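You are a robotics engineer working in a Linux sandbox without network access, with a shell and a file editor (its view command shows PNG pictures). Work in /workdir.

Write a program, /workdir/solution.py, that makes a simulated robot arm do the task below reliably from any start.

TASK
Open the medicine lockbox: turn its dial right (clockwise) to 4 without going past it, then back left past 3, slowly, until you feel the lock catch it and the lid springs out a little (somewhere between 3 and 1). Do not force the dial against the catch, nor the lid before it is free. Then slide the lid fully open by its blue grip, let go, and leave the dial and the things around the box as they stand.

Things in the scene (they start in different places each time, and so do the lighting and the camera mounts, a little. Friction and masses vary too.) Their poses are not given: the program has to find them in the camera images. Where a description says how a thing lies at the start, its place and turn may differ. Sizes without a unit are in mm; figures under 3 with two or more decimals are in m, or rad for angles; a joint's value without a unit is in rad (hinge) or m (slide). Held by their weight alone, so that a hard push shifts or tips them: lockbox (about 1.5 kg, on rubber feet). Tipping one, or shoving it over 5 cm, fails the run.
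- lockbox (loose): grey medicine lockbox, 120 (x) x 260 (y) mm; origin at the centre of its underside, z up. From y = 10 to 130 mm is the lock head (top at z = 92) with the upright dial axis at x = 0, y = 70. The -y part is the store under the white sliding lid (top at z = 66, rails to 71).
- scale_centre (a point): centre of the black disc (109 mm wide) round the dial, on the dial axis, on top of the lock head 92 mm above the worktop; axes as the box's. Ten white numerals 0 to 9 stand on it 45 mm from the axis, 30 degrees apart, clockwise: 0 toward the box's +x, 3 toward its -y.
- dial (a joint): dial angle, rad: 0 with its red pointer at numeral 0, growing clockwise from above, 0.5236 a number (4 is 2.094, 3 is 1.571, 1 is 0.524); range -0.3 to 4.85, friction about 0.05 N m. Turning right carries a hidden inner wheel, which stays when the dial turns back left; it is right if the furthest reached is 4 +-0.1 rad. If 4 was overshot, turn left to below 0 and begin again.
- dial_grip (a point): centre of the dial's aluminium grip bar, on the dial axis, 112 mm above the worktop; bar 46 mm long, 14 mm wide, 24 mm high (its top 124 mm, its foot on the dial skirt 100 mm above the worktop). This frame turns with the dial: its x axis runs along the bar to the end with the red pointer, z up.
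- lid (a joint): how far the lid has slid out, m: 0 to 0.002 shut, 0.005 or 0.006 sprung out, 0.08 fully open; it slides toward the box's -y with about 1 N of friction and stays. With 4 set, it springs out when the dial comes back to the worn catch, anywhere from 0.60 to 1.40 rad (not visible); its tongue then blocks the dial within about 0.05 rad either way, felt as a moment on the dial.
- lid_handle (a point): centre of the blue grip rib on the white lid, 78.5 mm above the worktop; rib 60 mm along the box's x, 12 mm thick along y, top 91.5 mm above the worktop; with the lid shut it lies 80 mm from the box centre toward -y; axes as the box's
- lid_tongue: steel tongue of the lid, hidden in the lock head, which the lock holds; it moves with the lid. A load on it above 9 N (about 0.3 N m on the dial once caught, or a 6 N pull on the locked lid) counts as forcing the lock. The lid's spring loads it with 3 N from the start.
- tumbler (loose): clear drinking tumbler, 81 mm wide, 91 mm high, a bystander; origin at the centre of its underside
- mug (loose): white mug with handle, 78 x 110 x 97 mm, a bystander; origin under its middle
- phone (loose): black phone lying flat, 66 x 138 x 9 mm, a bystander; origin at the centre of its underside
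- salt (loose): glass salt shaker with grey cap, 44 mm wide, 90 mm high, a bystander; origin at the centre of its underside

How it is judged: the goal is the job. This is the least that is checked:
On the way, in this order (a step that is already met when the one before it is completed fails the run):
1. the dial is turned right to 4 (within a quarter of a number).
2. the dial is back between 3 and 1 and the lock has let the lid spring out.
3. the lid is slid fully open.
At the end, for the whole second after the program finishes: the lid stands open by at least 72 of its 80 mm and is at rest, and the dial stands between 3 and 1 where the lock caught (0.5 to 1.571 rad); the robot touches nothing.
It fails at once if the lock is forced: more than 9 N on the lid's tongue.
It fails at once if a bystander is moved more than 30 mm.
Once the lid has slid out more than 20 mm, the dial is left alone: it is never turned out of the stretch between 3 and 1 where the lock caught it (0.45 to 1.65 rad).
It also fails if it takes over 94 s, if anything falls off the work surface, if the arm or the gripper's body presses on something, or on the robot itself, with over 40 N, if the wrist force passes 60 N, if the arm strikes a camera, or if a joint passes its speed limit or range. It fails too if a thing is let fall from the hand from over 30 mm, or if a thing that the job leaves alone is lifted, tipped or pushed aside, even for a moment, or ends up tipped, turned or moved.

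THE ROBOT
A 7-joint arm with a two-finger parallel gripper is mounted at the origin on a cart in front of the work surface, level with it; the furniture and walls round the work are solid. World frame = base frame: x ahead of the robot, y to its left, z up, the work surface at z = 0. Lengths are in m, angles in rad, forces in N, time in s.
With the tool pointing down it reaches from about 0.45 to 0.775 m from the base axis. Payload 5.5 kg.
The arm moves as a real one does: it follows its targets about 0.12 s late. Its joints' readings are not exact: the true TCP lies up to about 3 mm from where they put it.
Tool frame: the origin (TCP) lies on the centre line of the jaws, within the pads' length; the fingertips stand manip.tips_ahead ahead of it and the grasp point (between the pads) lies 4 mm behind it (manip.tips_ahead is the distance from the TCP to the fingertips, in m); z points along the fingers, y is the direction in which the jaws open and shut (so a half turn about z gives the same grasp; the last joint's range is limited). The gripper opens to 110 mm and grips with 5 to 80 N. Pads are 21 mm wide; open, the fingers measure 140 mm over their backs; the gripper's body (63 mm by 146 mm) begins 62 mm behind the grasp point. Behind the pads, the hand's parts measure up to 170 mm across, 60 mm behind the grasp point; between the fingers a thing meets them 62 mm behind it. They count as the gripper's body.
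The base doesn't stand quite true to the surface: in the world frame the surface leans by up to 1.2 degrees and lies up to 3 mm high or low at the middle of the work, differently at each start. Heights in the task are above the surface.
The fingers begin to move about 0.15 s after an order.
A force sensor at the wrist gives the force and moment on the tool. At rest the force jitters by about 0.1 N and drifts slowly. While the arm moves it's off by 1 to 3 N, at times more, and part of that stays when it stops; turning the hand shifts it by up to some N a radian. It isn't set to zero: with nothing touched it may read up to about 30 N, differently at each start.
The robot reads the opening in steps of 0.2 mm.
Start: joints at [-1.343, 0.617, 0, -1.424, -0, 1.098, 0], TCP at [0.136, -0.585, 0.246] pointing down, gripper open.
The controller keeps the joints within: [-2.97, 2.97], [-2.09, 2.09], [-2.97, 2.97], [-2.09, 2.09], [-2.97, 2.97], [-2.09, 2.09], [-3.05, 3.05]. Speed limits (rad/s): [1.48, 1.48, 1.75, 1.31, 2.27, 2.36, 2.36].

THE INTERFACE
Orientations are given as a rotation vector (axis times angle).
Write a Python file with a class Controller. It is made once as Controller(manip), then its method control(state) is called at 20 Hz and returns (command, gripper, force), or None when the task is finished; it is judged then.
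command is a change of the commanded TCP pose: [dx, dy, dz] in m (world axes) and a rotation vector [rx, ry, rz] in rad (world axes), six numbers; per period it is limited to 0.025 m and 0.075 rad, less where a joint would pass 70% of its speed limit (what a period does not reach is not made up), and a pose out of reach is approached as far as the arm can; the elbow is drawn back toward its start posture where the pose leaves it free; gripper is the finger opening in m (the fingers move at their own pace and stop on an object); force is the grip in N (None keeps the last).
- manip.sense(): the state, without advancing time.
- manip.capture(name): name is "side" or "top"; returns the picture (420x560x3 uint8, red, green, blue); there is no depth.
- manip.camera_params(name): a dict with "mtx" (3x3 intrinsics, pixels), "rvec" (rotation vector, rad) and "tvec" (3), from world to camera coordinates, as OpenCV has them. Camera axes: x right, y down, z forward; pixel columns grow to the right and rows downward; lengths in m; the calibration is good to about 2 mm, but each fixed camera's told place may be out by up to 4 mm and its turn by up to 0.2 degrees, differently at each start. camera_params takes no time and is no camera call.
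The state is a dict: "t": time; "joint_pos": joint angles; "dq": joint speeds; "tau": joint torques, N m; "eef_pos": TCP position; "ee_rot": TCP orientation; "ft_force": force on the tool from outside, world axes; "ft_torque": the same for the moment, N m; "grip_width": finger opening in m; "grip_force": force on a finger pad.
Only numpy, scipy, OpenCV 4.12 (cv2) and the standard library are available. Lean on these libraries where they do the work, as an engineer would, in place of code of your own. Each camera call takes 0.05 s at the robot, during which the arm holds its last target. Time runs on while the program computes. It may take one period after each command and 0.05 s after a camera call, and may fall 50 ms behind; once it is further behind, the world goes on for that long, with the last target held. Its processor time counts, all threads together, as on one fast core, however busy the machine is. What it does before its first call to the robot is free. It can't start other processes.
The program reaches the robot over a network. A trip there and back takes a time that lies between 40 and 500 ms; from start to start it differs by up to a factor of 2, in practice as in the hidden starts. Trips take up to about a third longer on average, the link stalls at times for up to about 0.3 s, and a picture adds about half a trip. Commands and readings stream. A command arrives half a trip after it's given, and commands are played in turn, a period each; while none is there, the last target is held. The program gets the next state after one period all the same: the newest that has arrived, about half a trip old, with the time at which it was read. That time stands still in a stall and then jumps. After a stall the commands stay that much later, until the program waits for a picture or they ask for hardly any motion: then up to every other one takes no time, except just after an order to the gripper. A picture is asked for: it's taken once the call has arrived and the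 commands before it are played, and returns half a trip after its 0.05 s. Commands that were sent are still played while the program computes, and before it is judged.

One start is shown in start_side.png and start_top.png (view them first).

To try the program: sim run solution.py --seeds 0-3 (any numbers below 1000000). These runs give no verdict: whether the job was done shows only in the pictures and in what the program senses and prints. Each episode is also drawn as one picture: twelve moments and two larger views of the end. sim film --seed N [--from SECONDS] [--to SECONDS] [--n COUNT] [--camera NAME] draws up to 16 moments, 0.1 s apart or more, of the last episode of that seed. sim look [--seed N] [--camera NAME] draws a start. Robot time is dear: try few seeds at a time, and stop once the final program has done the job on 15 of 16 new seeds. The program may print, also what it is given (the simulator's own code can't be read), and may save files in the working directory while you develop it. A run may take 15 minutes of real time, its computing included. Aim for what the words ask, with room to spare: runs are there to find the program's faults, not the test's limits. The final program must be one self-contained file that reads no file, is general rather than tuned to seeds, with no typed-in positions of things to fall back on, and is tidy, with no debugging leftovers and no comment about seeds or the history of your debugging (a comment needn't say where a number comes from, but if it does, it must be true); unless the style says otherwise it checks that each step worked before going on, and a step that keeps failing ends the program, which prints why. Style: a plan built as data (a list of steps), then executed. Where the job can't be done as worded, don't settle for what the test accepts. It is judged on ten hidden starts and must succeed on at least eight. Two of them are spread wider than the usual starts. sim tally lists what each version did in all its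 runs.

View /workdir/start_side.png

View /workdir/start_top.png

```bash
cd /workdir; ls -la; sim --help; sim run --help; sim look --help; sim film --help; nproc; python3 -V
```

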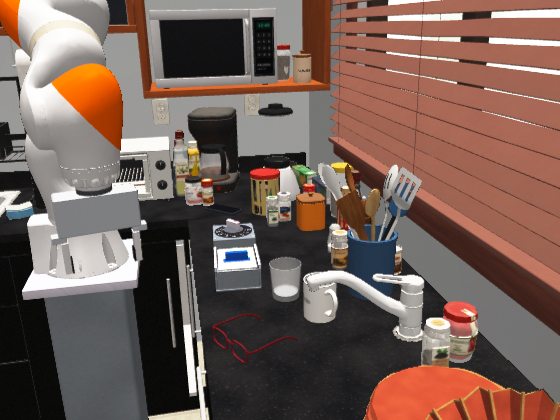

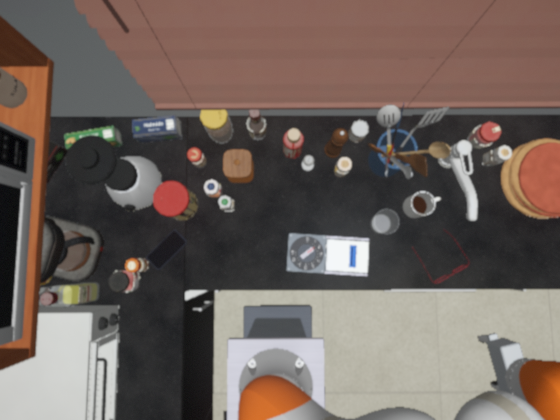

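```text
total 608
drwxr-xr-x  3 agent agent   4096 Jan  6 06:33 .
drwxr-xr-x 23 root  root    4096 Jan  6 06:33 ..
drwxr-xr-x  2 agent agent   4096 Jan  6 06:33 pics
-rw-r--r--  1 agent agent 333473 Jan  1  1970 start_side.png
-rw-r--r--  1 agent agent 272391 Jan  1  1970 start_top.png
usage: sim [-h] {run,look,film,tally} ...

positional arguments:
  {run,look,film,tally}

options:
  -h, --help            show this help message and exit
usage: sim run [-h] [--seeds SEEDS] [--film] program

positional arguments:
  program

options:
  -h, --help     show this help message and exit
  --seeds SEEDS
  --film
usage: sim look [-h] [--seed SEED] [--camera CAMERA]

options:
  -h, --help       show this help message and exit
  --seed SEED
  --camera CAMERA
usage: sim film [-h] [--seed SEED] [--from START] [--to STOP] [--n N]
                [--camera CAMERA]

options:
  -h, --help       show this help message and exit
  --seed SEED
  --from START
  --to STOP
  --n N
  --camera CAMERA
4
Python 3.13.15
```

```bash
cd /workdir; for s in 0 1 2; do sim look --seed $s; done; sim look --seed 0 --camera top; ls pics; python3 -c "import scipy,cv2,numpy;print(scipy.__version__,cv2.__version__,numpy.__version__)"; pip list 2>/dev/null
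```

```text
picture: /workdir/pics/look_1.png
picture: /workdir/pics/look_2.png
picture: /workdir/pics/look_3.png
picture: /workdir/pics/look_4.png
look_1.png
look_2.png
look_3.png
look_4.png
1.16.1 4.12.0 2.3.5
```

```bash
cd /workdir; mkdir -p dev data; cat > dev/grab.py <<'E'
import numpy as np, pickle, time, os
class Controller:
    def __init__(s, manip):
        s.m=manip
    def control(s, st):
        m=s.m
        d={'state':st,'tips':m.tips_ahead}
        for n in ('top','side'):
            d[n]=m.capture(n); d[n+'_p']=m.camera_params(n)
        d['top2']=m.capture('top')
        k=len([f for f in os.listdir('/workdir/data') if f.startswith('g')])
        pickle.dump(d,open('/workdir/data/g%02d.pkl'%k,'wb'))
        print(k,st,d['tips'],d['top_p'],d['side_p'],[a for a in dir(m) if a[0]!='_'])
        return None
E
sim run dev/grab.py --seeds 0-1
```

View /workdir/pics/look_1.png

View /workdir/pics/look_2.png

View /workdir/pics/look_4.png

```text
seed 0: ran (1.8 s)
  peaks (forces smoothed over 0.04 s; joint_speed as a share of its limit): {'wrist_N': 0.04, 'joint_speed': 0.0}
  printed:
    0 {'t': 0.0, 'joint_pos': array([-1.34301387e+00,  6.17292290e-01,  2.67047782e-05, -1.42439431e+00,
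           -5.23867286e-08,  1.09826285e+00,  2.64653847e-05]), 'dq': array([-0.00409296, -0.00129631, -0.00303867,  0.00061439,  0.00190632,
            0.00665819,  0.00039763]), 'tau': array([-1.59603992e-01, -5.96690506e+01, -5.49529722e-01,  2.48436918e+01,
           -6.49182547e-01, -3.73229945e-02,  5.16515737e-02]), 'eef_pos': array([ 0.13551121, -0.58452459,  0.24551691]), 'ee_rot': array([ 1.95379269e+00,  2.45848619e+00, -1.58624408e-03]), 'ft_force': array([  3.75069757,   7.16991285, -12.00712039]), 'ft_torque': array([ 0.23733058, -0.24462152, -0.07317526]), 'grip_force': 0.0, 'grip_width': 0.11058000000000001} 0.008 {'mtx': array([[412.92941115,   0.        , 279.79181436],
           [  0.        , 412.92941115, 210.04418346],
           [  0.        ,   0.        ,   1.        ]]), 'rvec': array([ 2.14920854, -2.14182697,  0.13873326]), 'tvec': array([-0.01452294,  0.59759689,  1.32747654])} {'mtx': array([[546.97898508,   0.        , 281.58859608],
           [  0.        , 546.97898508, 211.35904412],
           [  0.        ,   0.        ,   1.        ]]), 'rvec': array([ 1.87629577, -0.21887886,  0.1248913 ]), 'tvec': array([-0.56638193,  0.13309384,  1.62058481])} ['MotionError', 'camera_params', 'capture', 'sense', 'tips_ahead']
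seed 1: ran (1.68 s)
  peaks (forces smoothed over 0.04 s; joint_speed as a share of its limit): {'wrist_N': 0.04, 'joint_speed': 0.0}
  printed:
    1 {'t': 0.0, 'joint_pos': array([-1.34299701e+00,  6.17307823e-01,  3.12923647e-06, -1.42441106e+00,
            4.77774257e-06,  1.09830775e+00, -7.17159801e-06]), 'dq': array([-0.00328963, -0.00010133,  0.00410668,  0.00333115,  0.00244771,
            0.00299109,  0.00165954]), 'tau': array([ 9.62787552e-01, -5.98885656e+01,  1.76715879e-02,  2.47755411e+01,
           -5.40419500e-01,  1.23903654e-02,  5.07835572e-02]), 'eef_pos': array([ 0.13550453, -0.58450375,  0.24550159]), 'ee_rot': array([ 1.95379817e+00,  2.45856651e+00, -1.52239917e-03]), 'ft_force': array([ 1.05696395, -6.86304219, -3.09694723]), 'ft_torque': array([-0.08451288, -0.00723039, -0.02362095]), 'grip_force': 0.0, 'grip_width': 0.11058000000000001} 0.008 {'mtx': array([[412.92941115,   0.        , 279.79181436],
           [  0.        , 412.92941115, 210.04418346],
           [  0.        ,   0.        ,   1.        ]]), 'rvec': array([ 2.15479941, -2.19571889,  0.11482115]), 'tvec': array([-0.02140263,  0.56760107,  1.34478888])} {'mtx': array([[546.97898508,   0.        , 281.58859608],
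           [  0.        , 546.97898508, 211.35904412],
           [  0.        ,   0.        ,   1.        ]]), 'rvec': array([ 1.91855849, -0.21328793,  0.11072559]), 'tvec': array([-0.57078782,  0.11232673,  1.62999836])} ['MotionError', 'camera_params', 'capture', 'sense', 'tips_ahead']
2 run
```

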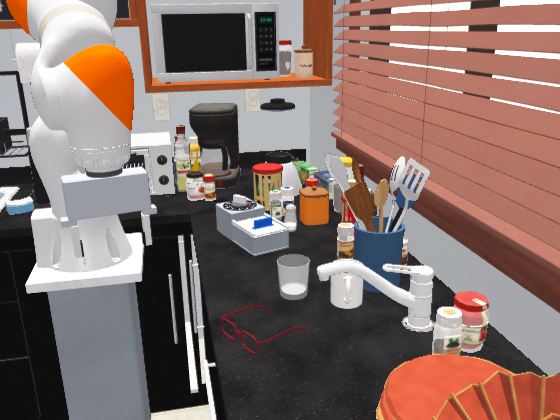

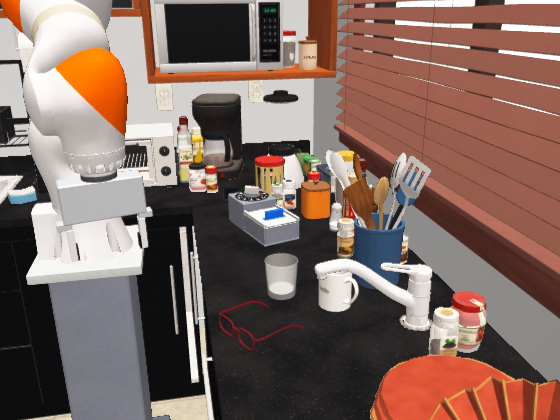

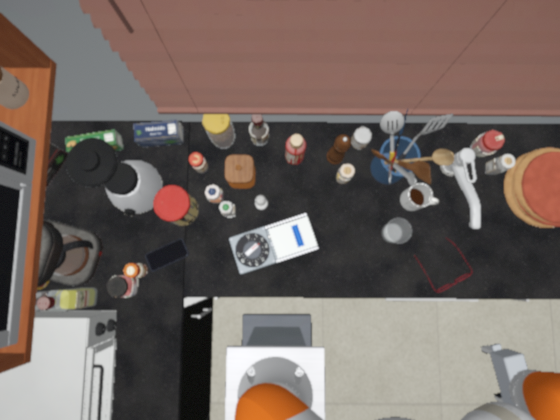

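```bash
cd /workdir; sed -i 's/print(k,st.*/print(k)/' dev/grab.py; sim run dev/grab.py --seeds 2-11 | grep -v peaks | tr '\n' ' '
cat > dev/zoom.py <<'E'
import pickle,glob,cv2,numpy as np
T=[];S=[]
for f in sorted(glob.glob('data/g*.pkl')):
    d=pickle.load(open(f,'rb'))
    im=d['top'].astype(int)
    b=(im[...,2]-im[...,0]>80)&(im[...,2]>130); b[:190]=0
    ys,xs=np.nonzero(b); cx,cy=int(np.median(xs))-22,int(np.median(ys))
    T.append(cv2.resize(d['top'][cy-40:cy+40,cx-55:cx+55],None,fx=4.5,fy=4.5,interpolation=cv2.INTER_CUBIC))
    S.append(cv2.resize(d['side'][185:295,190:320],None,fx=3.8,fy=3.8,interpolation=cv2.INTER_CUBIC))
    for n in('top','side'):
        p=d[n+'_p'];R=cv2.Rodrigues(p['rvec'])[0];print(n,np.round(-R.T@p['tvec'],3),end=' ')
    print(np.abs(d['top'].astype(int)-d['top2']).mean())
for L,n in((T,'t'),(S,'s')):
    cv2.imwrite(f'pics/z{n}.png',np.vstack([np.hstack(L[i:i+3]) for i in range(0,12,3)])[...,::-1])
E
python3 dev/zoom.py
```

View /workdir/pics/zt.png

View /workdir/pics/zs.png

```text
seed 2: ran (1.91 s)   printed:     2 seed 3: ran (1.69 s)   printed:     4 seed 4: ran (1.69 s)   printed:     5 seed 5: ran (1.96 s)   printed:     3 seed 6: ran (1.7 s)   printed:     6 seed 7: ran (1.64 s)   printed:     7 seed 8: ran (1.78 s)   printed:     8 seed 9: ran (1.71 s)   printed:     9 seed 10: ran (1.65 s)   printed:     10 seed 11: ran (1.81 s)   printed:     11 10 run top [ 0.409 -0.025  1.397] side [ 0.248 -1.588  0.617] 0.6655413832199546
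top [ 0.434 -0.02   1.394] side [ 0.276 -1.575  0.661] 0.6894501133786848
top [ 0.39  -0.047  1.416] side [ 0.267 -1.591  0.626] 0.7324631519274376
top [ 0.386 -0.046  1.419] side [ 0.278 -1.596  0.611] 0.7187244897959184
top [ 0.383 -0.036  1.407] side [ 0.234 -1.589  0.628] 0.6736791383219954
top [ 0.429 -0.017  1.393] side [ 0.263 -1.572  0.668] 0.7146386054421768
top [ 0.414 -0.045  1.42 ] side [ 0.26  -1.591  0.657] 0.6798625283446712
top [ 0.399 -0.032  1.386] side [ 0.244 -1.612  0.597] 0.7108630952380952
top [ 0.395 -0.012  1.41 ] side [ 0.28  -1.57   0.651] 0.7180229591836734
top [ 0.4   -0.018  1.418] side [ 0.274 -1.597  0.655] 0.7305711451247165
top [ 0.418 -0.035  1.425] side [ 0.271 -1.568  0.624] 0.6281519274376417
top [ 0.378 -0.014  1.384] side [ 0.247 -1.58   0.64 ] 0.7079336734693877
```

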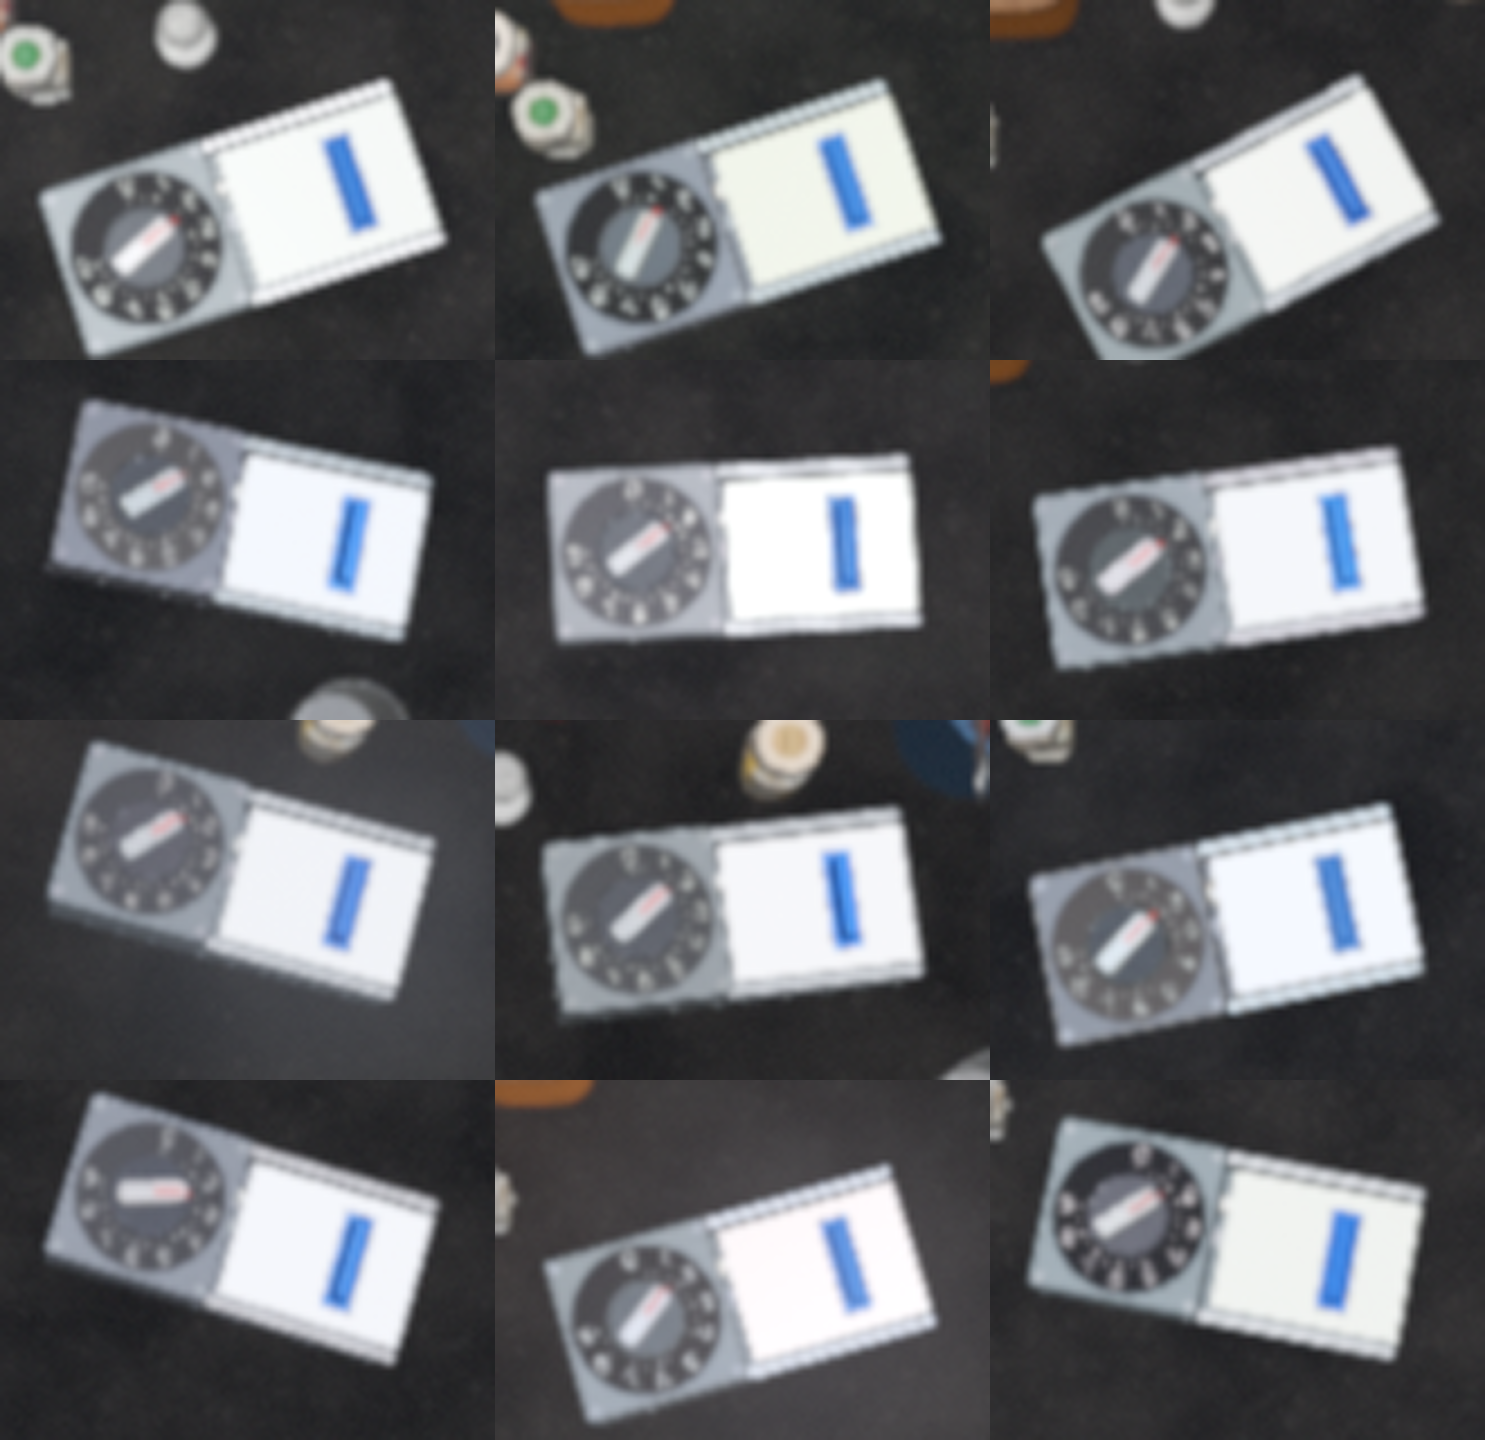

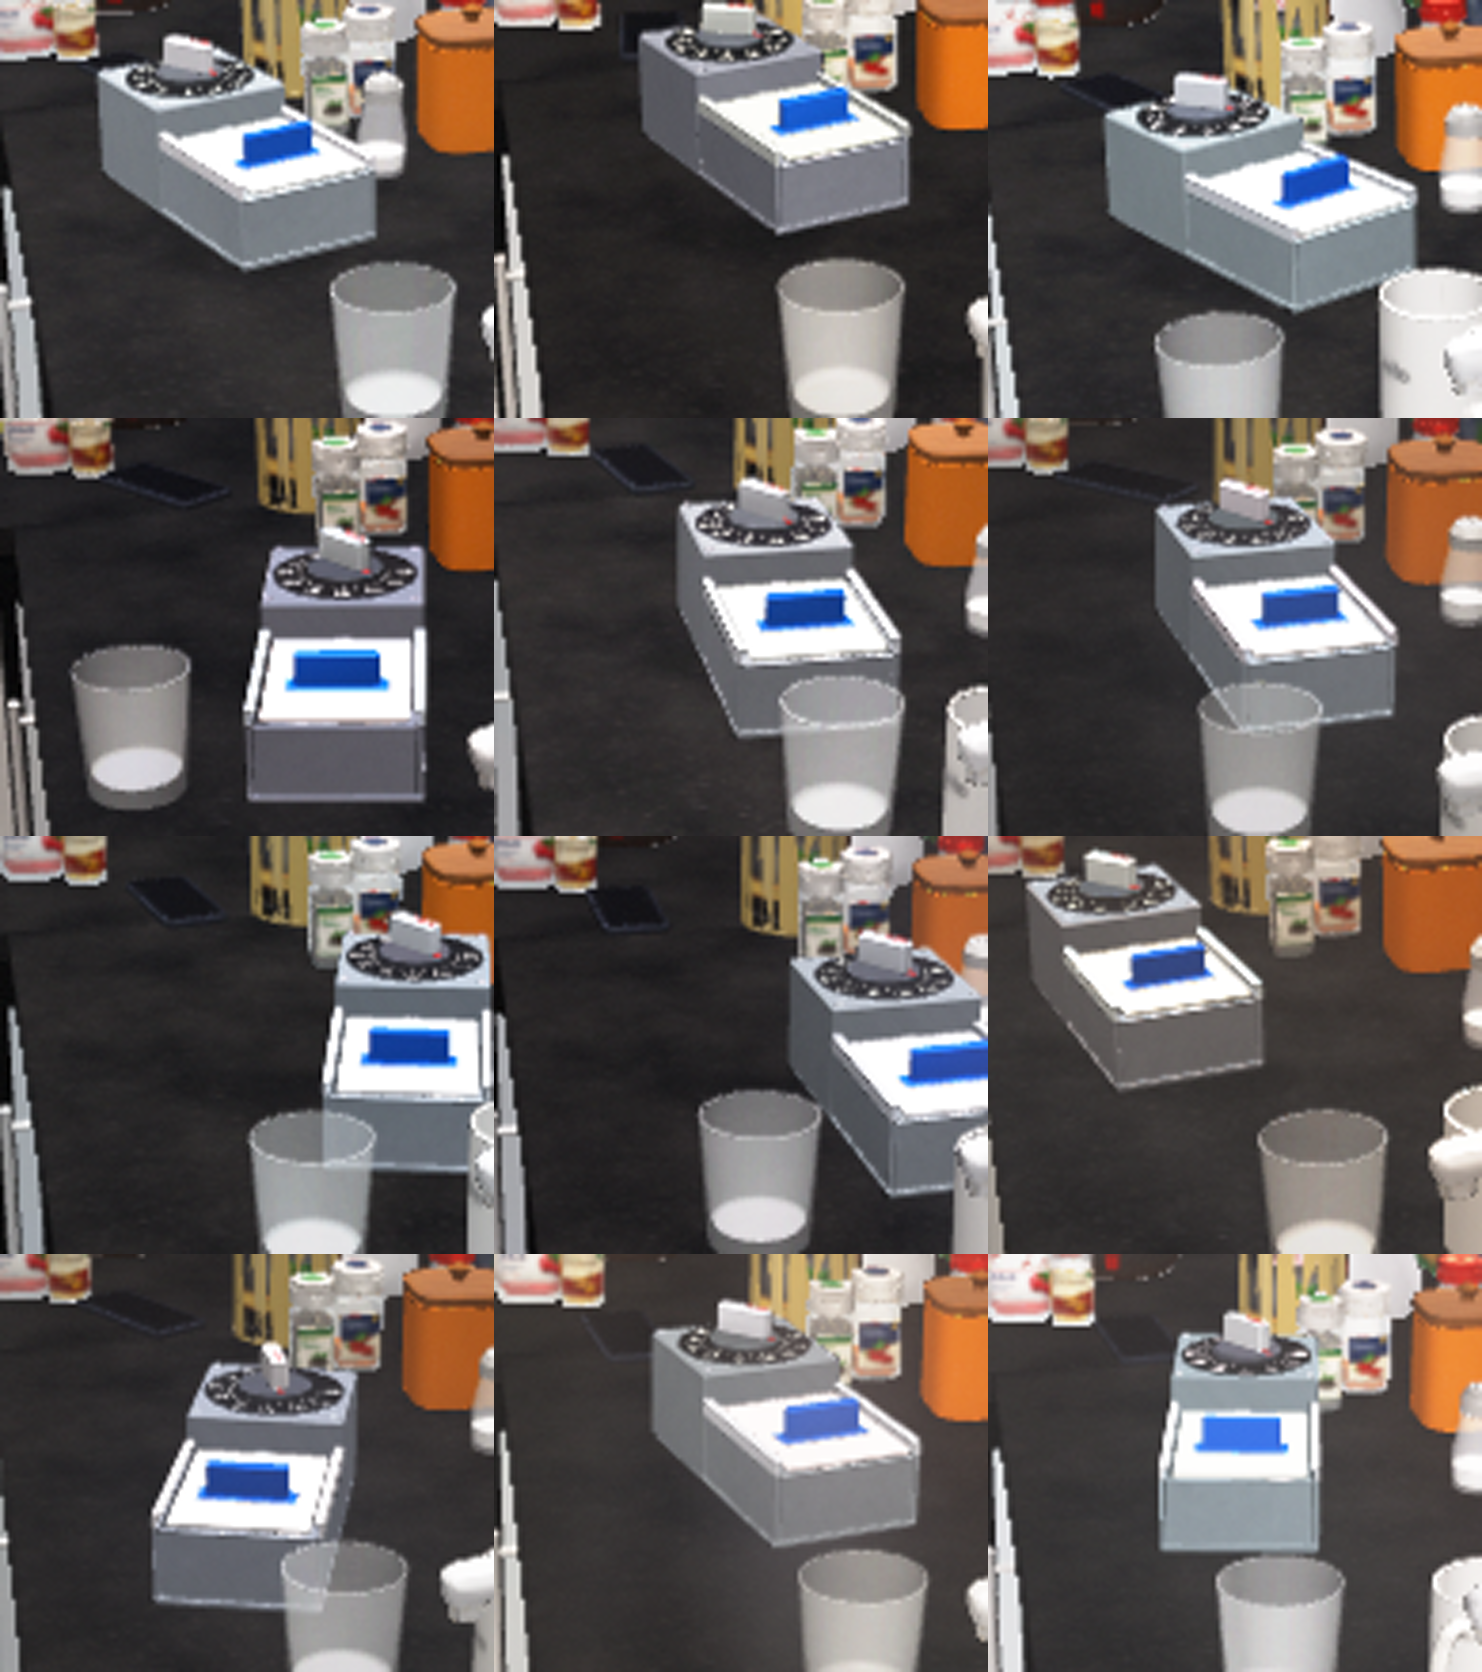

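```bash
cd /workdir; cat > dev/vis0.py <<'E'
import pickle,glob,cv2,numpy as np,time
from scipy.optimize import least_squares
class Cam:
    def __init__(s,p):
        s.K=np.array(p['mtx']);s.R=cv2.Rodrigues(np.array(p['rvec'],float))[0];s.t=np.ravel(p['tvec']);s.c=-s.R.T@s.t
    def proj(s,P):
        q=(P@s.R.T+s.t)@s.K.T;return q[...,:2]/q[...,2:]
    def plane(s,uv,z):
        d=np.concatenate([uv,np.ones(uv.shape[:-1]+(1,))],-1)@np.linalg.inv(s.K).T@s.R
        return s.c[:2]+d[...,:2]*(z-s.c[2])/d[...,2:]
def rot(a): return np.array([[np.cos(a),-np.sin(a)],[np.sin(a),np.cos(a)]])
def rough(im,cam):
    f=im.astype(int);b=((f[...,2]-f[...,0]>60)&(f[...,2]>110)).astype(np.uint8)
    n,l,st,c=cv2.connectedComponentsWithStats(b);best=None
    for i in range(1,n):
        if not 50<st[i,4]<300: continue
        P=cam.plane(np.argwhere(l==i)[:,::-1].astype(float),.08);m=P.mean(0);w,v=np.linalg.eigh(np.cov(P.T))
        for sg in(1,-1):
            yaw=np.arctan2(*(sg*v[::-1,1]));o=m+rot(yaw)@[0,.08]
            def smp(pts,z):
                uv=cam.proj(np.c_[o+np.array(pts)@rot(yaw).T,np.full(len(pts),z)]);return cv2.remap(im,uv[None].astype(np.float32),None,1).mean()
            sc=smp([(x,y) for x in(-.035,0,.035) for y in(-.11,-.04,-.01)],.066)-smp([(x,y) for x in(-.035,0,.035) for y in(.04,.1)],.092)
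            if best is None or sc>best[0]: best=(sc,o,yaw)
    return best
if __name__=='__main__':
    out=[];acc={}
    for f in sorted(glob.glob('data/g*.pkl')):
        d=pickle.load(open(f,'rb'));cam=Cam(d['top_p']);sc,o,yaw=rough(d['top'],cam);print(round(sc),o.round(3),round(yaw,3))
        g=np.stack(np.meshgrid(np.arange(-.08,.08,.0004),np.arange(.15,-.15,-.0004)),-1)
        P=o+g@rot(yaw).T;uv=cam.proj(np.concatenate([P,np.full(P.shape[:2]+(1,),.085)],-1))
        out.append(cv2.remap(d['top'],uv.astype(np.float32),None,cv2.INTER_CUBIC))
    cv2.imwrite('pics/r.png',np.hstack(out[:3]+[np.mean(out,0).astype(np.uint8)])[...,::-1])
E
python3 dev/vis0.py
```

View /workdir/pics/r.png

```text
156 [0.486 0.007] 0.326
164 [0.517 0.03 ] 0.317
165 [ 0.516 -0.045] 0.456
141 [ 0.489 -0.365] 2.907
132 [ 0.513 -0.118] 0.034
159 [ 0.526 -0.064] 0.118
141 [ 0.595 -0.154] -0.253
146 [ 0.596 -0.185] 0.097
146 [0.441 0.021] 0.18
151 [ 0.5   -0.167] -0.29
159 [ 0.518 -0.032] 0.251
174 [ 0.488 -0.027] -0.178
```

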